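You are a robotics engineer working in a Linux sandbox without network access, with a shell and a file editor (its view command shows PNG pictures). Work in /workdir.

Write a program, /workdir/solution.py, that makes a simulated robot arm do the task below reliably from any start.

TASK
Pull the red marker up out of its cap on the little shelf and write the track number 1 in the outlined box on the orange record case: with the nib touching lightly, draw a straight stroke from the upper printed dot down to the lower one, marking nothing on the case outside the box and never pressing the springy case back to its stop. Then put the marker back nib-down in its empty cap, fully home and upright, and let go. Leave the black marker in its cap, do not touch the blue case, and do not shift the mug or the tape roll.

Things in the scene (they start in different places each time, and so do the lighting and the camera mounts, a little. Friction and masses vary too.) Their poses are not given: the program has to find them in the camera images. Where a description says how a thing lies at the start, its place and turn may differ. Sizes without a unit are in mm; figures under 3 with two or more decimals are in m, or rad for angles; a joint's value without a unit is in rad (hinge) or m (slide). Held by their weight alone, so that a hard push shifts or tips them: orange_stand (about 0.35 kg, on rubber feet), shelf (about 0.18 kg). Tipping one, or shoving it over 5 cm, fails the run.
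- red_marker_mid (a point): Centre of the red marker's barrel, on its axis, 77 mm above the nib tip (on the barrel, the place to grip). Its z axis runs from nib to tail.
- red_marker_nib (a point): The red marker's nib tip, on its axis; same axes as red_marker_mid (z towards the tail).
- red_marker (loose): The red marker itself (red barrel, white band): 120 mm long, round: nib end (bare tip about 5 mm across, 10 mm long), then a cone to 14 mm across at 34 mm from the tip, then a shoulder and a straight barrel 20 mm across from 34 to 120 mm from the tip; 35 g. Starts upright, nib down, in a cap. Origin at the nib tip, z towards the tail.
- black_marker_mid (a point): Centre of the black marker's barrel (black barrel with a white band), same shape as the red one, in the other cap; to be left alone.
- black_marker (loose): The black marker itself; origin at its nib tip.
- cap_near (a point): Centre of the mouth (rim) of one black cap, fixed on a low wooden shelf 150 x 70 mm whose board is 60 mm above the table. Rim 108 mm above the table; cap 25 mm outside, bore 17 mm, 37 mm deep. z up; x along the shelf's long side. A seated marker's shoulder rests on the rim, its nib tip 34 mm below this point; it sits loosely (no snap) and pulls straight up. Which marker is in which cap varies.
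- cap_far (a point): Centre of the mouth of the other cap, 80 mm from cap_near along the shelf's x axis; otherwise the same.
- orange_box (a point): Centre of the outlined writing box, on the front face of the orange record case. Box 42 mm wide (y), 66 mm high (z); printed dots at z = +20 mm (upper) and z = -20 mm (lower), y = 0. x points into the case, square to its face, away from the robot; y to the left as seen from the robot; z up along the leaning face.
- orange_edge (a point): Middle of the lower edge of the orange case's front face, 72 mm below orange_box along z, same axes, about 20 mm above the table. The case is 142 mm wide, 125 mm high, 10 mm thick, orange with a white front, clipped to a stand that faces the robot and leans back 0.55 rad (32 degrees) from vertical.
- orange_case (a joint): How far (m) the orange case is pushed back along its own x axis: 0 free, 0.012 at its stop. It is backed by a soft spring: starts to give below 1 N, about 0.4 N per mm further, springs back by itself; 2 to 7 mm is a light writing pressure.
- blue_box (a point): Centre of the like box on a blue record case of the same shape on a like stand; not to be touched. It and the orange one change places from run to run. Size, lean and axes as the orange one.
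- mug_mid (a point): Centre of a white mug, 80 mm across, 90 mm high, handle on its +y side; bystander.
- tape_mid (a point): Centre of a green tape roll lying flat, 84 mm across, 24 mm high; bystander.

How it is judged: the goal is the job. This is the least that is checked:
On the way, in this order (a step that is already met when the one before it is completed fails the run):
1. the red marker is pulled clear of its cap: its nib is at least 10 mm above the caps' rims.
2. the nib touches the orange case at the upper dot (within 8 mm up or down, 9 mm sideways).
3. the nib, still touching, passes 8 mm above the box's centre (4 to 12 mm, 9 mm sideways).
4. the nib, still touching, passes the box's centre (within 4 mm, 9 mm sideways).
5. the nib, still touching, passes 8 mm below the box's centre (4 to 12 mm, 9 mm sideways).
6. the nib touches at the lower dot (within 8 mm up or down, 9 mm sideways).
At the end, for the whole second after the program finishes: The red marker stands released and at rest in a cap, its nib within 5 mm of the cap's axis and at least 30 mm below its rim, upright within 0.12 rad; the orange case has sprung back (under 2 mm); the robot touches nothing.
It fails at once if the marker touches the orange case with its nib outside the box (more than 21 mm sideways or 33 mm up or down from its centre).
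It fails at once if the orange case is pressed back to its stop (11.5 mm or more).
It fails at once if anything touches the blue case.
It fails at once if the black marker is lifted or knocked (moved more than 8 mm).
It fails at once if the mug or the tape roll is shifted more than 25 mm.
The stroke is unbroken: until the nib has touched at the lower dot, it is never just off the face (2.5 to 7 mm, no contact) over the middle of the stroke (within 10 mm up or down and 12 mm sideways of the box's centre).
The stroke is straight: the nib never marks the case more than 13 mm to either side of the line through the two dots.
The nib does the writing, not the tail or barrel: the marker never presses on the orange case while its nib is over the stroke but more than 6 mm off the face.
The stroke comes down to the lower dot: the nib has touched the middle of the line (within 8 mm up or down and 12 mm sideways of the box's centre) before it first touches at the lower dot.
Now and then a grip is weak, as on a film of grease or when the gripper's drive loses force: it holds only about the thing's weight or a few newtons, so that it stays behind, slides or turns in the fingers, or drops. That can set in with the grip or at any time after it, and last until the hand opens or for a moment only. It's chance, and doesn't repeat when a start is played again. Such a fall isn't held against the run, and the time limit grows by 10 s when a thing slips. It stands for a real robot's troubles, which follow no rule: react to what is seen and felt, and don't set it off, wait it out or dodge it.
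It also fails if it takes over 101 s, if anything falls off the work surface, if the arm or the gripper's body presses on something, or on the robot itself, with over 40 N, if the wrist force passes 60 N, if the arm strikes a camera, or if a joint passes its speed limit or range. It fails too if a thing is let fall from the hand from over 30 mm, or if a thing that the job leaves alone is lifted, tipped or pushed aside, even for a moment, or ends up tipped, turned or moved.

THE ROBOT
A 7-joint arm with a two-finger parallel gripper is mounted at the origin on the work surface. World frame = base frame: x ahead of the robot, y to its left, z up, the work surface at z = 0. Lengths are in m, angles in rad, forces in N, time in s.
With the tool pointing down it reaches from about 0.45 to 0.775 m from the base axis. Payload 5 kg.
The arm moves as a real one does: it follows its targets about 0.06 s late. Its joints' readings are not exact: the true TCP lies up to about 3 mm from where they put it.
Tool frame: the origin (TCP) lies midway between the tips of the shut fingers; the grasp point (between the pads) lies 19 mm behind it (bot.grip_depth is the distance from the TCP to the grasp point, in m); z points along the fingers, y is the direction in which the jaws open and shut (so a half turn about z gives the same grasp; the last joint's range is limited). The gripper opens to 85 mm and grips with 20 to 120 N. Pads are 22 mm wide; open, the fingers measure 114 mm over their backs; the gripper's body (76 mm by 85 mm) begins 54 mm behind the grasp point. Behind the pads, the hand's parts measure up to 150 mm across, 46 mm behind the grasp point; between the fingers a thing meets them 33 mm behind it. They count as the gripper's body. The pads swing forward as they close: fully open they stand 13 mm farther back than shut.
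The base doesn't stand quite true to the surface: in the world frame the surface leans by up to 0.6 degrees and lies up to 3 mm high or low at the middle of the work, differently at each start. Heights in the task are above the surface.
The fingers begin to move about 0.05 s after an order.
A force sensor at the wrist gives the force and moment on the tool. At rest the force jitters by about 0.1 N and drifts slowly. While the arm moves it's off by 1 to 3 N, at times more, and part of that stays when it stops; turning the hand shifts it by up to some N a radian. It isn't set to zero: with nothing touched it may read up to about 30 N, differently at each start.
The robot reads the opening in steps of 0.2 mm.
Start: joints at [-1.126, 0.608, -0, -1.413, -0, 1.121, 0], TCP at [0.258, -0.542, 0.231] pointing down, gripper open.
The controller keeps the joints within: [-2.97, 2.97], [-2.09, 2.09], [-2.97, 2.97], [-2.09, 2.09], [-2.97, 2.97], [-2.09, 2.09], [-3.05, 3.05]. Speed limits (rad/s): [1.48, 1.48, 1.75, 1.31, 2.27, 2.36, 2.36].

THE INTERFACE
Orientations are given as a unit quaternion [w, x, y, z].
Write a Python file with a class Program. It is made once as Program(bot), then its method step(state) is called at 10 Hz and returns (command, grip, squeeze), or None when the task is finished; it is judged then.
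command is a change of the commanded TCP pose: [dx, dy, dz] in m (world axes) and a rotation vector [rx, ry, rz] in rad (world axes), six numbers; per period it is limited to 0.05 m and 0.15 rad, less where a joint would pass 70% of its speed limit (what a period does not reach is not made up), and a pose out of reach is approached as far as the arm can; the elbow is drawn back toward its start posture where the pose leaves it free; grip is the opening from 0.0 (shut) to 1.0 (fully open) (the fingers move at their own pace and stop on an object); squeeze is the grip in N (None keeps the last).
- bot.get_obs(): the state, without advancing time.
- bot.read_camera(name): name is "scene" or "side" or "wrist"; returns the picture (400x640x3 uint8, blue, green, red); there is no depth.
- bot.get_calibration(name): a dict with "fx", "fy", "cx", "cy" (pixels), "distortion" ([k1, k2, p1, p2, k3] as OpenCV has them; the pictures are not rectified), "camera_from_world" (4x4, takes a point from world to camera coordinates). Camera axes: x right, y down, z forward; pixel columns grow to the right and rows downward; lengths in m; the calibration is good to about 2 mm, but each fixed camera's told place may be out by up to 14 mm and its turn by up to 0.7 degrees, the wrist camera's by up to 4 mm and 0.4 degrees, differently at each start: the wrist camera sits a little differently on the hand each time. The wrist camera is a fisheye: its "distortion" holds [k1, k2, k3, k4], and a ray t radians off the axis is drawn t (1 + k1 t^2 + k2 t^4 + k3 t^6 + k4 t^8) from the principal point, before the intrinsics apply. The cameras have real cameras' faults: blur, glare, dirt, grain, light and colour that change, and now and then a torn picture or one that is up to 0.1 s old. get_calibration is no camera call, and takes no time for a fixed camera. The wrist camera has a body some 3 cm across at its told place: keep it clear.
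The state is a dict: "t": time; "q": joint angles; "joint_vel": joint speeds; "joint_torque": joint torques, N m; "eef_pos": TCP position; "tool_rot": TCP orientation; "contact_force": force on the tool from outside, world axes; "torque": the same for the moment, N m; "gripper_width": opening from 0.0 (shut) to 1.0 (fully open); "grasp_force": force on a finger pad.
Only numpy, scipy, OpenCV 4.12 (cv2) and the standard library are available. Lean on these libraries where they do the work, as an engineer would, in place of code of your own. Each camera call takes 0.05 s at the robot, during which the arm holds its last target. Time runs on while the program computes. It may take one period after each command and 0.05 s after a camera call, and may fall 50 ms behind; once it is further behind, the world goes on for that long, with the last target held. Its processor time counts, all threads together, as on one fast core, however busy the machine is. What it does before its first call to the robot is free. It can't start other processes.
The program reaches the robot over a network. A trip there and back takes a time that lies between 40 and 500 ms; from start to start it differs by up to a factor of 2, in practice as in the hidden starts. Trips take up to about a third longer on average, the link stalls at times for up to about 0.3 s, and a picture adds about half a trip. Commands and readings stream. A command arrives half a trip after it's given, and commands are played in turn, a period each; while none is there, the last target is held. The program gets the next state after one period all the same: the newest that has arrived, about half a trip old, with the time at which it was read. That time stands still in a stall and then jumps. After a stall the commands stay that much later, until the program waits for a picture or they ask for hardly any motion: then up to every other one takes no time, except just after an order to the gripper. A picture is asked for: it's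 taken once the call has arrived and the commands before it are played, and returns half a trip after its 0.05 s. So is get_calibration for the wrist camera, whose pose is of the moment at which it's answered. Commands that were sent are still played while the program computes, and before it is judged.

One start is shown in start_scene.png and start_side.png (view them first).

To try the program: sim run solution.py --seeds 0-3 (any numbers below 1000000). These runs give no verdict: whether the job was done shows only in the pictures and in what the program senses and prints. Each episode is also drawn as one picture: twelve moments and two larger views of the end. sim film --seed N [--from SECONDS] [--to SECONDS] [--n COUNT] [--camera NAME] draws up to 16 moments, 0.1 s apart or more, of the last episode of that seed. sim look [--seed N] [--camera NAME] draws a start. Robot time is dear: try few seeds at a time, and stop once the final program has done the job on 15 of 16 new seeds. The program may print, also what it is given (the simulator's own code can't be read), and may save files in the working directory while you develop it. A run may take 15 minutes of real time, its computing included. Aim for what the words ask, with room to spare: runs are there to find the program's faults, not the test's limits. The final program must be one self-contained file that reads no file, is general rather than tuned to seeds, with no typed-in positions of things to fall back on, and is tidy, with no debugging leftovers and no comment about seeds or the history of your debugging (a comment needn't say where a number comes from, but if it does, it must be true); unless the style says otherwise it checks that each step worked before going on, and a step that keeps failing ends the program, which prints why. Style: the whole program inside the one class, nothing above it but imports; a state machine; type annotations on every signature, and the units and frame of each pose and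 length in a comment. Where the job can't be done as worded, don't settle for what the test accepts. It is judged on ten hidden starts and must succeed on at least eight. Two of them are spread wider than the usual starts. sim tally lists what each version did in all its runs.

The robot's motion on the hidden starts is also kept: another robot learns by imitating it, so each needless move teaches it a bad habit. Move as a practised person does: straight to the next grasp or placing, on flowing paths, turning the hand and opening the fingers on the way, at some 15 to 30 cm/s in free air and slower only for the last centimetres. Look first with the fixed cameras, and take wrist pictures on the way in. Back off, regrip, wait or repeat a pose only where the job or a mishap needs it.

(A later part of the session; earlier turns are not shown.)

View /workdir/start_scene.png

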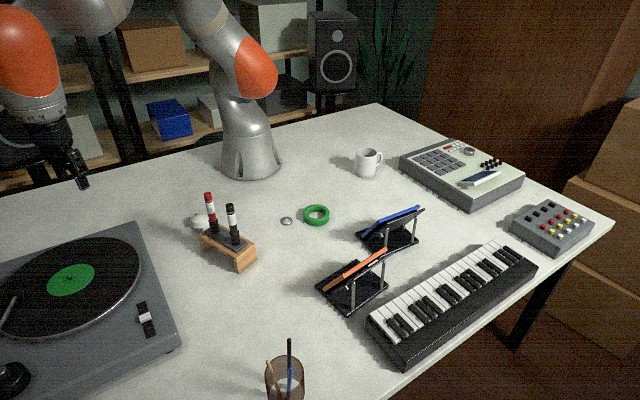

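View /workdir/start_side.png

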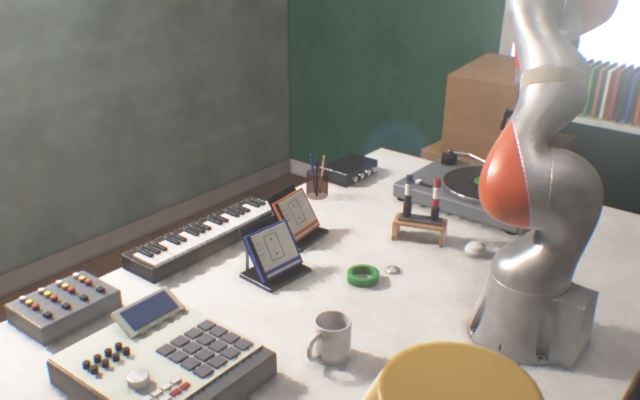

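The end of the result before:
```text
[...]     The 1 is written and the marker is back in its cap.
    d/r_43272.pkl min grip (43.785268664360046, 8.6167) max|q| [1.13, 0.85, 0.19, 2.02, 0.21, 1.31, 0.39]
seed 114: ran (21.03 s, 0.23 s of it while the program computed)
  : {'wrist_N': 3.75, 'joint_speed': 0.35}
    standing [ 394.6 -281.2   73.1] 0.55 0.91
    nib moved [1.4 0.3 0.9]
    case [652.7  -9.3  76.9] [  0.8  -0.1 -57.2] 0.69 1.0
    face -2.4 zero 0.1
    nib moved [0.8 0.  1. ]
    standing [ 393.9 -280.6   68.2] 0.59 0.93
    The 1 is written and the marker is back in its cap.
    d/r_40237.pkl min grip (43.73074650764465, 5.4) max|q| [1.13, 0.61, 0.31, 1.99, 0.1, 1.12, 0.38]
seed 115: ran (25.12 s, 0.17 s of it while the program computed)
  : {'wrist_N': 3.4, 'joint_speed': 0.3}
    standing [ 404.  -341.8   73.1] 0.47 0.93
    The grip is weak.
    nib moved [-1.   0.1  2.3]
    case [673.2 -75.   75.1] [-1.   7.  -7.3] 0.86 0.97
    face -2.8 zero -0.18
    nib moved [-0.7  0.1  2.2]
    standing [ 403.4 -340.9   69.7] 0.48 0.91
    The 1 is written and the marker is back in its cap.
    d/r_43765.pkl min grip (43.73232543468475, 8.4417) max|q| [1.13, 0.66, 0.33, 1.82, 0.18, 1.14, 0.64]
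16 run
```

```bash
cd /workdir; grep 'stroke \[' o.txt | head -8; cat dev.py - > dev2.py <<'E'
_Q=Program
class Program(_Q):
    n=0;over=False;on=False
    def _firm(s): return True if s.on else super()._firm()
    def step(s,st):
        r=super().step(st)
        if not r: return r
        k=int(abs(s.fx[1][1]['camera_from_world'][0,3])*1e5)%3
        if not s.over and s.tag==('carry','touch','stroke')[k]: s.on=True
        if s.on:
            s.n+=1
            if r[1]>0 or (k==0 and s.n>5): s.on=False;s.over=True
            else:
                if s.n==1:s.g=st['gripper_width']
                if s.n in(9,15):print('mode',k,st['grasp_force'],st['gripper_width'])
                r=(r[0],.26 if k==0 else .2305,20.)
        return r
E
sim run dev2.py --seeds 100,101,103,105,107,108 > o2.txt; grep -vE '^    (lying|mount|case)|printed|drawn' o2.txt | sed 's/peaks.*limit)//'
```

```text
    stroke [1.5 1.6 1.5 1.4 1.8 1.3 1.9 1.8 2.1 2.  2.3 1.8 1.8 1.8 2.  2.3 2.1 2.6 2.3 2. ] 5.4
    stroke [2.1 2.4 2.2 2.3 2.4 2.2 2.1 1.7 1.3 1.4 2.  1.7 2.1 2.  2.2 1.9 2.3 1.8 1.8 2.3] 5.1
    stroke [1.6 1.9 2.2 2.  2.5 2.1 2.4 2.  2.  1.9 2.5 2.  1.6 2.1 2.2 2.5 2.5 2.4 1.8 1.6] 4.9
    stroke [1.8 1.4 2.1 2.1 2.1 2.  2.  1.8 2.1 1.8 1.9 1.5 1.7 1.8 1.5 2.2 1.8 1.5 1.9 2. ] 5.4
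    stroke [2.2 1.9 1.8 1.8 1.9 1.7 1.7 1.8 1.8 1.5 1.4 1.8 1.7 2.2 1.9 2.1 1.9 1.8 2.2 1.7] 5.4
    stroke [1.4 1.9 2.1 2.2 1.8 1.9 2.  2.2 2.5 2.1 2.6 2.1 2.6 2.4 2.  2.  2.4 2.3 2.2 2.1] 4.9
    stroke [1.4 1.7 1.6 2.1 1.9 2.1 2.2 1.9 2.3 2.2 2.2 1.5 2.2 2.  2.4 2.  2.4 2.4 1.7 2.4] 5.0
    stroke [1.7 2.2 1.9 1.9 2.3 2.1 2.1 1.8 1.7 1.8 2.3 2.1 1.9 2.2 2.9 2.6 2.  2.  1.9 1.6] 5.0
seed 100: ran (21.89 s, 0.32 s of it while the program computed)
  : {'wrist_N': 4.2, 'joint_speed': 0.41}
    -- 0.0 survey
    -- 0.0 reach
    standing [ 416.8 -126.8   73. ] 0.34 0.91
    -- 5.1 grasp
    held [ 0. -0. 96. -0.] [-1.2 -0.1 98.6  2.2] 0.84
    -- 5.9 carry
    held [-1.2 -0.1 98.6  2.2] [-1.5 -0.1 99.6  3. ] 0.89
    nib moved [-0.2 -0.   0.9]
    -- 8.9 touch
    face 0.6 zero 0.24
    -- 11.9 stroke
    mode 2 8.469808101654053 0.23050351288056206
    mode 2 8.469775021076202 0.23050351288056206
    stroke [1.3 2.2 1.8 2.3 2.2 2.6 2.1 2.1 2.  2.3 2.6 2.4 2.8 2.6 2.2 2.9 2.  1.8 2.2 1.2] 4.8
    -- 14.0 return
    -- 16.6 insert
    held [-1.2 -0.1 98.6  2.2] [-1.4  0.  98.8  0.5] 0.86
    nib moved [-0.4  0.1  0.2]
    -- 18.6 release
    standing [ 416.1 -126.5   70.1] 0.37 0.93
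    The 1 is written and the marker is back in its cap.
    d/r_42197.pkl min grip (8.292927145957947, 16.0167) max|q| [1.13, 0.61, 0.29, 2.0, 0.56, 1.12, 0.95]
seed 101: ran (21.42 s, 0.28 s of it while the program computed)
  : {'wrist_N': 3.56, 'joint_speed': 0.35}
    -- 0.0 survey
    -- 0.0 reach
    standing [ 500.6 -130.9   73.3] 0.58 0.93
    -- 5.5 grasp
    held [ 0. -0. 96. -0.] [-1.5 -0.3 99.2  7.3] 0.86
    -- 6.4 carry
    held [-1.5 -0.3 99.2  7.3] [ -1.7  -0.4 100.   13.1] 0.93
    nib moved [ 0.3 -0.   0.8]
    -- 9.0 touch
    face -1.6 zero -0.28
    -- 11.5 stroke
    mode 2 8.39849978685379 0.23050351288056206
    mode 2 8.397577106952667 0.23050351288056206
    stroke [1.9 2.5 2.2 2.2 2.6 2.3 2.4 1.8 1.2 1.6 1.8 1.4 2.  1.9 2.1 1.9 2.2 1.8 1.9 2. ] 5.1
    -- 13.6 return
    -- 15.8 insert
    held [-1.5 -0.3 99.2  7.3] [ -2.4  -0.2 100.1  21.3] 0.98
    nib moved [0.5 0.1 0.9]
    -- 17.9 release
    standing [ 499.7 -130.4   70. ] 0.6 0.95
    The 1 is written and the marker is back in its cap.
    d/r_40754.pkl min grip (8.286095559597015, 16.7667) max|q| [1.13, 0.62, 0.23, 1.88, 0.12, 1.12, 0.34]
seed 103: ran (22.65 s, 0.27 s of it while the program computed)
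  : {'wrist_N': 3.39, 'joint_speed': 0.32}
    -- 0.0 survey
    -- 0.0 reach
    standing [ 370.6 -345.7   72.8] 0.49 0.89
    -- 4.2 grasp
    held [ 0. -0. 96. -0.] [ -2.8   0.1 102.4  -3.3] 0.84
    -- 5.0 carry
    held [ -2.8   0.1 102.4  -3.3] [ -3.2  -0.2 103.   13. ] 0.93
    nib moved [ 1.3 -0.3  0.6]
    -- 8.9 touch
    mode 1 8.438661843538284 0.23050351288056206
    mode 1 8.43836322426796 0.23050351288056206
    face -0.6 zero -0.05
    -- 11.4 stroke
    stroke [1.7 1.8 2.1 2.2 2.2 2.  2.1 1.8 1.7 2.  1.9 1.4 1.6 1.9 1.5 1.8 2.  1.6 1.9 2.2] 5.3
    -- 13.5 return
    -- 17.0 insert
    held [ -2.8   0.1 102.4  -3.3] [ -3.6  -0.2 103.    9.6] 0.89
    nib moved [ 0.6 -0.3  0.6]
    -- 18.9 release
    standing [ 368.3 -343.6   65.7] 0.41 0.89
    The 1 is written and the marker is back in its cap.
    d/r_41386.pkl min grip (8.437817394733429, 10.7667) max|q| [1.13, 0.61, 0.35, 2.01, 0.19, 1.12, 0.1]
seed 105: ran (28.2 s, 0.22 s of it while the program computed)
  : {'wrist_N': 7.22, 'joint_speed': 0.45}
    -- 0.0 survey
    -- 0.0 reach
    standing [ 532.8 -297.7   73.7] 0.37 0.91
    -- 4.8 grasp
    held [ 0. -0. 96. -0.] [-1.   0.  97.3  9.9] 0.82
    -- 5.7 carry
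    carry: the grip has weakened.
    -- 6.6 return
    return: the marker has left the fingers.
    -- 6.7 search
    standing [ 532.7 -297.6   72.2] 0.36 0.91
    -- 7.4 reach
    standing [ 532.1 -297.4   71.7] 0.38 0.91
    -- 9.6 grasp
    held [-0. -0. 96. -0.] [-0.4 -0.1 95.3  9.7] 0.84
    -- 10.6 carry
    held [-0.4 -0.1 95.3  9.7] [-0.5 -0.1 95.4 14.7] 0.86
    nib moved [ 0.4 -0.1  0.1]
    -- 14.4 touch
    face -0.2 zero 0.14
    -- 17.1 stroke
    stroke [1.9 1.9 1.9 2.1 2.3 2.4 1.9 2.4 2.2 1.9 1.6 2.2 2.1 2.2 2.4 1.9 2.1 2.4 2.2 1.9] 4.9
    -- 19.2 return
    -- 22.5 insert
    held [-0.4 -0.1 95.3  9.7] [-0.4 -0.1 95.2  0.4] 0.84
    nib moved [-0.9 -0.  -0.1]
    -- 24.6 release
    standing [ 532.7 -297.8   72.4] 0.4 0.91
    The 1 is written and the marker is back in its cap.
    d/r_39078.pkl min grip (0.0, 6.1167) max|q| [1.13, 0.73, 0.24, 2.0, 0.42, 1.23, 0.72]
seed 107: ran (30.97 s, 0.3 s of it while the program computed)
  : {'wrist_N': 5.24, 'joint_speed': 0.35}
    -- 0.0 survey
    -- 0.0 reach
    standing [ 374.9 -225.7   73. ] 0.55 0.91
    -- 5.2 grasp
    held [ 0.  0. 96. -0.] [-1.  -0.3 97.  -1.3] 0.77
    -- 6.2 carry
    carry: the grip has weakened.
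    -- 7.0 return
    -- 7.7 insert
    held [-1.  -0.3 97.  -1.3] [-1.3 -0.1 99.8  5. ] 0.82
    nib moved [0.4 0.2 2.8]
    -- 9.7 release
    -- 11.1 reach
    standing [ 374.7 -224.8   71.6] 0.53 0.93
    -- 13.0 grasp
    held [ 0. -0. 96. -0.] [-0.4 -0.2 95.5  0.2] 0.75
    -- 13.9 carry
    held [-0.4 -0.2 95.5  0.2] [-0.4 -0.2 95.8 13.2] 0.89
    nib moved [1.2 0.  0.3]
    -- 17.6 touch
    mode 1 8.40535193681717 0.23050351288056206
    mode 1 8.405763655900955 0.23050351288056206
    face -1.9 zero -0.42
    -- 20.1 stroke
    stroke [2.  1.9 2.3 2.  2.  2.1 2.2 2.2 2.4 2.3 2.1 2.5 2.3 2.5 2.2 2.3 1.9 1.9 2.  1.5] 4.8
    -- 22.2 return
    -- 25.3 insert
    held [-0.4 -0.2 95.5  0.2] [-0.5 -0.1 95.6  6.8] 0.8
    nib moved [0.5 0.1 0.1]
    -- 27.4 release
    standing [ 374.9 -224.5   71.5] 0.55 0.93
    The 1 is written and the marker is back in its cap.
    d/r_41149.pkl min grip (0.0, 13.3917) max|q| [1.13, 0.61, 0.32, 1.99, 0.34, 1.12, 0.43]
seed 108: ran (28.26 s, 0.17 s of it while the program computed)
  : {'wrist_N': 3.7, 'joint_speed': 0.39}
    -- 0.0 survey
    -- 0.0 reach
    standing [ 547.2 -144.6   73.1] 0.65 0.91
    -- 5.6 grasp
    held [ 0. -0. 96. -0.] [-0.6  0.  97.2 -2.2] 0.89
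    -- 6.5 carry
    carry: the grip has weakened.
    -- 7.4 return
    return: the marker has left the fingers.
    -- 7.6 search
    standing [ 546.9 -144.8   71.6] 0.62 0.91
    -- 8.5 reach
    standing [ 546.7 -144.7   71.4] 0.67 0.91
    -- 10.8 grasp
    held [ 0.  0. 96. -0.] [-0.1 -0.1 95.4 -0.6] 0.93
    -- 11.7 carry
    held [-0.1 -0.1 95.4 -0.6] [ 0.1  0.  95.4 10.8] 0.95
    nib moved [1.3 0.1 0. ]
    -- 15.1 touch
    face -0.6 zero 0.09
    -- 17.7 stroke
    stroke [2.  2.1 2.1 2.3 2.3 2.1 2.2 2.1 1.8 2.4 2.1 2.  1.5 1.8 1.4 2.3 1.8 1.9 1.9 2.1] 5.1
    -- 19.8 return
    -- 22.5 insert
    held [-0.1 -0.1 95.4 -0.6] [-0.3 -0.  95.8 14.3] 1.0
    nib moved [1.1 0.  0.4]
    -- 24.6 release
    standing [ 546.9 -144.7   71.8] 0.68 0.91
    The 1 is written and the marker is back in its cap.
    d/r_42399.pkl min grip (0.0, 7.0417) max|q| [1.13, 0.64, 0.22, 1.93, 0.46, 1.15, 0.84]
6 run
```

```bash
cd /workdir; sed -i 's/\.2305,20/.2342,20/' dev2.py; sim run dev2.py --seeds 100,101,103,107 > o2.txt; grep -vE '^    (lying|mount|case)|printed|drawn' o2.txt | sed 's/peaks.*limit)//'
```

```text
seed 100: ran (21.15 s, 1.01 s of it while the program computed)
  : {'wrist_N': 4.43, 'joint_speed': 0.4}
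    -- 0.0 survey
    -- 0.0 reach
    standing [ 416.8 -126.8   73. ] 0.35 0.93
    -- 5.1 grasp
    held [ 0. -0. 96. -0.] [-1.2 -0.1 98.8  3. ] 0.91
    -- 5.9 carry
    held [-1.2 -0.1 98.8  3. ] [-1.5 -0.1 99.7  2.8] 0.89
    nib moved [-0.3 -0.   0.9]
    -- 8.9 touch
    face 1.3 zero 0.45
    -- 11.9 stroke
    mode 2 0.0 0.23413348946135829
    mode 2 0.0 0.23413348946135829
    stroke [ 2.   2.1  2.3  2.5 -0.   0.1  0.  -0.2  0.1 -0.4 -0.5 -0.3  0.3  0.   0.1  0.3 -0.2 -0.4 -0.3 -0.7] 5.5
    -- 14.0 return
    -- 16.6 insert
    held [-1.2 -0.1 98.8  3. ] [-1.1 -0.1 98.9  9.3] 0.0
        [ -5.2  -0.1 108.8 353. ] [ -4.8   0.  111.  350.1] 0.09
        [ -9.2  -0.1 106.8 503. ] [ -9.1  -0.1 109.  491.6] 0.18
        [ -5.2  -0.1 102.8 503. ] [ -5.2   0.  105.3 493.5] 0.18
        [ -1.2  -0.1 104.8 353. ] [ -0.6  -0.4 105.4 369.8] 0.11
        [ -9.2  -0.1 100.8 653. ] [ -8.8  -0.  103.5 649.1] 0.14
    held [-1.2 -0.1 98.8  3. ] [-1.1 -0.1 98.9  7.5] 0.0
        [ -9.2  -0.1 102.8 553. ] [ -9.5   0.  104.6 534.7] 0.11
        [ -5.2  -0.1 104.8 453. ] [ -5.1   0.  107.2 440.4] 0.16
        [ -9.2  -0.1 110.8 403. ] [ -8.9  -0.1 112.9 399.7] 0.14
        [ -1.2  -0.1 102.8 353. ] [  0.   -0.5 103.3 395.1] 0.09
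        [ -5.2  -0.1 110.8 303. ] [ -4.8  -0.  112.9 299.2] 0.14
    held [-1.2 -0.1 98.8  3. ] [-1.1 -0.1 98.9  8.3] 0.0
        [ -9.2  -0.1 106.8 503. ] [ -9.2  -0.1 108.8 492.2] 0.16
        [ -5.2  -0.1 108.8 353. ] [ -5.   -0.  111.  340.8] 0.11
        [ -5.2  -0.1 102.8 503. ] [ -5.2   0.  105.1 491.8] 0.16
        [ -1.2  -0.1 104.8 353. ] [ -0.8  -0.4 105.2 365.3] 0.11
        [ -9.2  -0.1 112.8 353. ] [ -8.6  -0.1 115.3 353. ] 0.11
    held [-1.2 -0.1 98.8  3. ] [-1.1 -0.1 98.9  7.5] 0.0
        [ -5.2  -0.1 104.8 453. ] [ -5.1  -0.  106.9 442.8] 0.16
        [ -9.2  -0.1 106.8 503. ] [ -9.2  -0.1 108.9 488.4] 0.16
        [ -1.2  -0.1 104.8 353. ] [ -0.8  -0.4 105.1 363.8] 0.14
        [ -9.2  -0.1 100.8 653. ] [ -9.5  -0.2 101.5 623.3] 0.07
        [ -9.2  -0.1 112.8 353. ] [ -8.7  -0.1 115.1 353.9] 0.11
    Stopped in 'insert': the held marker can't be made out.
    d/r_42197.pkl min grip (0.0, 12.375) max|q| [1.13, 0.61, 0.29, 2.0, 0.54, 1.12, 0.94]
seed 101: ran (34.95 s, 0.99 s of it while the program computed)
  : {'wrist_N': 3.67, 'joint_speed': 0.35}
    -- 0.0 survey
    -- 0.0 reach
    standing [ 500.6 -130.9   73.3] 0.58 0.93
    -- 5.5 grasp
    held [ 0. -0. 96. -0.] [-1.5 -0.3 99.2  7.2] 0.86
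    The grip is weak.
    held [ 0.  0. 96.  0.] [-1.5 -0.3 99.2  7.8] 0.89
    The grip is weak.
    held [ 0.  0. 96.  0.] [-1.5 -0.3 99.1  7.6] 0.89
    -- 9.5 carry
    carry: the grip has weakened.
    -- 11.4 return
    -- 13.1 insert
    held [-1.5 -0.3 99.1  7.6] [ -3.9  -0.2 105.1 -66.5] 0.93
    nib moved [-10.2   0.1   5.5]
    The marker has moved in the fingers.
    -- 16.2 release
    -- 17.8 reach
    standing [ 499.7 -130.3   70.1] 0.62 0.93
    -- 19.4 grasp
    held [ 0. -0. 96. -0.] [-0.5 -0.3 96.7 13.2] 0.89
    -- 20.3 carry
    held [-0.5 -0.3 96.7 13.2] [-0.5 -0.3 97.1 14.9] 0.93
    nib moved [ 0.2 -0.   0.4]
    -- 22.9 touch
    face -1.1 zero -0.14
    -- 25.5 stroke
    mode 2 0.0 0.23413348946135829
    mode 2 0.0 0.23413348946135829
    stroke [ 1.7  1.5  1.9  1.9  1.9 -0.1  0.2  0.4  0.3  0.1 -0.1  0.3 -0.   0.6  0.9  0.3  0.2  0.4 -0.2 -0.1] 5.5
    -- 27.6 return
    -- 29.8 insert
    held [-0.5 -0.3 96.7 13.2] [-1.3 -0.4 96.  -6.5] 0.02
        [ -8.5  -0.3  98.7 663.2] [ -7.6  -0.1 101.4 679.5] 0.18
        [ -4.5  -0.3  96.7 663.2] [ -3.8  -0.   98.9 680.9] 0.16
        [ -8.5  -0.3 134.7 163.2] [ -7.5   0.1 140.3  99.1] 0.27
        [ -4.5  -0.3 116.7 263.2] [ -4.5  -0.2 117.5 246.7] 0.14
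        [ -0.5  -0.3 110.7 263.2] [ -0.9   0.2 109.9 273.1] 0.14
    held [-0.5 -0.3 96.7 13.2] [-1.  -0.7 94.9 23. ] 0.05
        [ -8.5  -0.3 100.7 613.2] [ -7.7   0.3 102.1 656.3] 0.16
        [ -4.5  -0.3  96.7 663.2] [ -3.9   0.2  99.2 690.1] 0.18
        [ -8.5  -0.3  96.7 763.2] [ -8.   -0.   99.6 789.6] 0.19
        [ -8.5  -0.3 132.7 163.2] [ -9.1   1.7 132.7 158.1] 0.23
        [ -4.5  -0.3 116.7 263.2] [ -4.6   1.3 118.6 223.6] 0.18
    held [-0.5 -0.3 96.7 13.2] [-1.3 -0.7 94.7 13.6] 0.05
        [ -8.5  -0.3 100.7 613.2] [ -7.6  -0.1 102.  657.3] 0.16
        [ -8.5  -0.3 132.7 163.2] [ -8.2   1.6 133.5 140.9] 0.2
        [ -4.5  -0.3  96.7 663.2] [ -4.    0.1  99.1 684.3] 0.18
        [ -4.5  -0.3 116.7 263.2] [ -4.6   0.8 119.4 217.6] 0.18
        [ -4.5  -0.3 102.7 513.2] [ -4.3  -0.  102.2 551.8] 0.16
    held [-0.5 -0.3 96.7 13.2] [-1.6 -0.3 95.6 -9.6] 0.07
        [ -8.5  -0.3  96.7 763.2] [ -8.   -0.   99.6 789.7] 0.23
        [ -8.5  -0.3 100.7 613.2] [ -7.7  -0.  102.1 658.5] 0.2
        [ -8.5  -0.3 134.7 163.2] [ -6.7   0.9 140.9  79.1] 0.27
        [ -4.5  -0.3  96.7 663.2] [ -3.7   0.4  98.5 696.6] 0.18
        [ -8.5  -0.3 110.7 413.2] [ -8.8   0.4 110.7 442.3] 0.16
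    Stopped in 'insert': the held marker can't be made out.
    d/r_40754.pkl min grip (0.0, 19.7833) max|q| [1.13, 0.63, 0.23, 1.88, 0.12, 1.12, 0.38]
seed 103: ran (17.98 s, 0.97 s of it while the program computed)
  : {'wrist_N': 3.3, 'joint_speed': 0.27}
    -- 0.0 survey
    -- 0.0 reach
    standing [ 370.5 -345.6   72.8] 0.49 0.89
    -- 4.1 grasp
    held [-0. -0. 96. -0.] [ -2.8   0.  102.7  -2.8] 0.89
    -- 5.0 carry
    held [ -2.8   0.  102.7  -2.8] [ -3.   -0.2 103.1  10.7] 0.93
    nib moved [ 1.2 -0.2  0.4]
    -- 8.8 touch
    mode 1 0.0 0.23413348946135829
    mode 1 0.0 0.23413348946135829
    touch: no steady pressure on the case.
    held [ -2.8   0.  102.7  -2.8] [ -3.9   0.2 101.8 -25.9] 0.07
        [-10.8   0.   98.7 147.2] [-11.1   0.3  95.7 187. ] 0.2
        [ -6.8   0.   92.7 147.2] [ -7.1   0.4  89.  219.7] 0.23
        [-10.8   0.   86.7 297.2] [ -7.2   0.3  84.7 401.3] 0.27
        [ -2.8   0.   78.7 247.2] [ -1.3   0.4  80.5 271.2] 0.23
        [-2.8  0.  88.7 97.2] [ -3.6   0.4  86.7 129.4] 0.18
    held [ -2.8   0.  102.7  -2.8] [ -3.9   0.2 101.8 -26.3] 0.07
        [-10.8   0.   98.7 147.2] [-11.4   0.3  96.  194.9] 0.23
        [ -6.8   0.   92.7 147.2] [ -7.1   0.3  89.1 217.4] 0.23
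        [-10.8   0.   86.7 297.2] [ -7.5   0.2  84.7 414.1] 0.34
        [ -2.8   0.   78.7 247.2] [ -1.9   0.3  81.  304.2] 0.3
        [-2.8  0.  88.7 97.2] [ -3.3   0.2  86.1 134.7] 0.16
    held [ -2.8   0.  102.7  -2.8] [ -3.8   0.3 101.8 -27.1] 0.07
        [-10.8   0.   98.7 147.2] [-11.2   0.2  96.7 174.5] 0.2
        [ -6.8   0.   92.7 147.2] [ -7.1   0.2  90.3 187.8] 0.18
        [-10.8   0.   86.7 297.2] [ -7.1   0.2  84.5 401.5] 0.25
        [ -2.8   0.   78.7 247.2] [ -1.5   0.4  80.8 282.1] 0.27
        [-2.8  0.  88.7 97.2] [ -3.2   0.2  86.  135.2] 0.18
    held [ -2.8   0.  102.7  -2.8] [ -3.9   0.4 101.8 -26.3] 0.07
        [-10.8   0.   98.7 147.2] [-11.3   0.1  95.9 192.4] 0.2
        [ -6.8   0.   92.7 147.2] [ -7.2   0.3  90.3 192.7] 0.23
        [-10.8   0.   86.7 297.2] [ -7.4   0.3  84.9 398.1] 0.27
        [ -2.8   0.   78.7 247.2] [ -1.8   0.3  81.  300.5] 0.27
        [-2.8  0.  88.7 97.2] [ -3.4   0.3  86.6 127.8] 0.18
    Stopped in 'touch': the box or the held marker can't be made out.
    d/r_41386.pkl min grip (0.0, 9.3917) max|q| [1.13, 0.61, 0.35, 2.01, 0.2, 1.12, 0.11]
seed 107: ran (19.52 s, 0.99 s of it while the program computed)
  : {'wrist_N': 4.19, 'joint_speed': 0.35}
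    -- 0.0 survey
    -- 0.0 reach
    standing [ 374.9 -225.7   73.1] 0.55 0.91
    -- 5.1 grasp
    held [ 0.  0. 96. -0.] [-1.  -0.3 96.9 -2.8] 0.75
    -- 6.1 carry
    held [-1.  -0.3 96.9 -2.8] [-1.2 -0.4 97.5 14.5] 0.89
    nib moved [ 1.4 -0.1  0.6]
    -- 9.7 touch
    mode 1 0.0 0.23413348946135829
    mode 1 0.0 0.23413348946135829
    touch: no steady pressure on the case.
    held [-1.  -0.3 96.9 -2.8] [-1.1  0.5 96.6 26.2] 0.27
        [  7.   -0.3 134.9 747.2] [  7.6   0.3 137.2 699.8] 0.45
        [ -9.   -0.3  74.9 747.2] [ -8.6  -0.3  73.4 693.9] 0.45
        [ -5.   -0.3  72.9 747.2] [ -6.5  -0.2  72.9 663.9] 0.48
        [ -5.   -0.3  72.9 447.2] [ -4.7   0.1  72.2 434.7] 0.3
        [ -9.   -0.3  74.9 497.2] [ -9.1   0.1  75.3 467.1] 0.32
    held [-1.  -0.3 96.9 -2.8] [-0.8 -0.2 96.4 23.9] 0.23
        [  7.   -0.3 134.9 747.2] [  7.3  -0.5 137.6 700.2] 0.5
        [ -9.   -0.3  74.9 747.2] [ -9.1  -0.2  73.7 691.9] 0.45
        [ -5.   -0.3  72.9 747.2] [ -6.7  -0.2  73.  662.3] 0.45
        [ -5.   -0.3  72.9 447.2] [ -4.8   0.1  72.2 435.3] 0.27
        [ -9.   -0.3  74.9 497.2] [ -9.1   0.2  75.5 464.7] 0.27
    held [-1.  -0.3 96.9 -2.8] [-0.8 -0.2 96.5 24.4] 0.2
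        [  7.   -0.3 134.9 747.2] [  8.2  -0.5 137.1 694.7] 0.48
        [ -5.   -0.3  72.9 747.2] [ -6.5  -0.2  73.  656.1] 0.45
        [ -9.   -0.3  74.9 747.2] [ -7.8  -0.5  73.2 673. ] 0.48
        [ -5.   -0.3  72.9 447.2] [ -5.2  -0.   72.7 436.8] 0.32
        [ -9.   -0.3  74.9 497.2] [ -8.7   0.   75.2 461.3] 0.25
    held [-1.  -0.3 96.9 -2.8] [-0.9  0.1 96.6 24.6] 0.25
        [  7.   -0.3 134.9 747.2] [  7.9  -0.6 137.3 697. ] 0.5
        [ -5.   -0.3  72.9 747.2] [ -6.5  -0.2  72.9 661.7] 0.45
        [ -9.   -0.3  74.9 747.2] [ -8.2  -0.4  73.3 686.2] 0.48
        [ -5.   -0.3  72.9 447.2] [ -4.8   0.   72.2 435.2] 0.3
        [ -9.   -0.3  76.9 447.2] [ -9.8   0.4  76.2 456.8] 0.34
    Stopped in 'touch': the box or the held marker can't be made out.
    d/r_41149.pkl min grip (0.0, 10.3917) max|q| [1.13, 0.61, 0.35, 1.99, 0.37, 1.12, 0.46]
4 run
```

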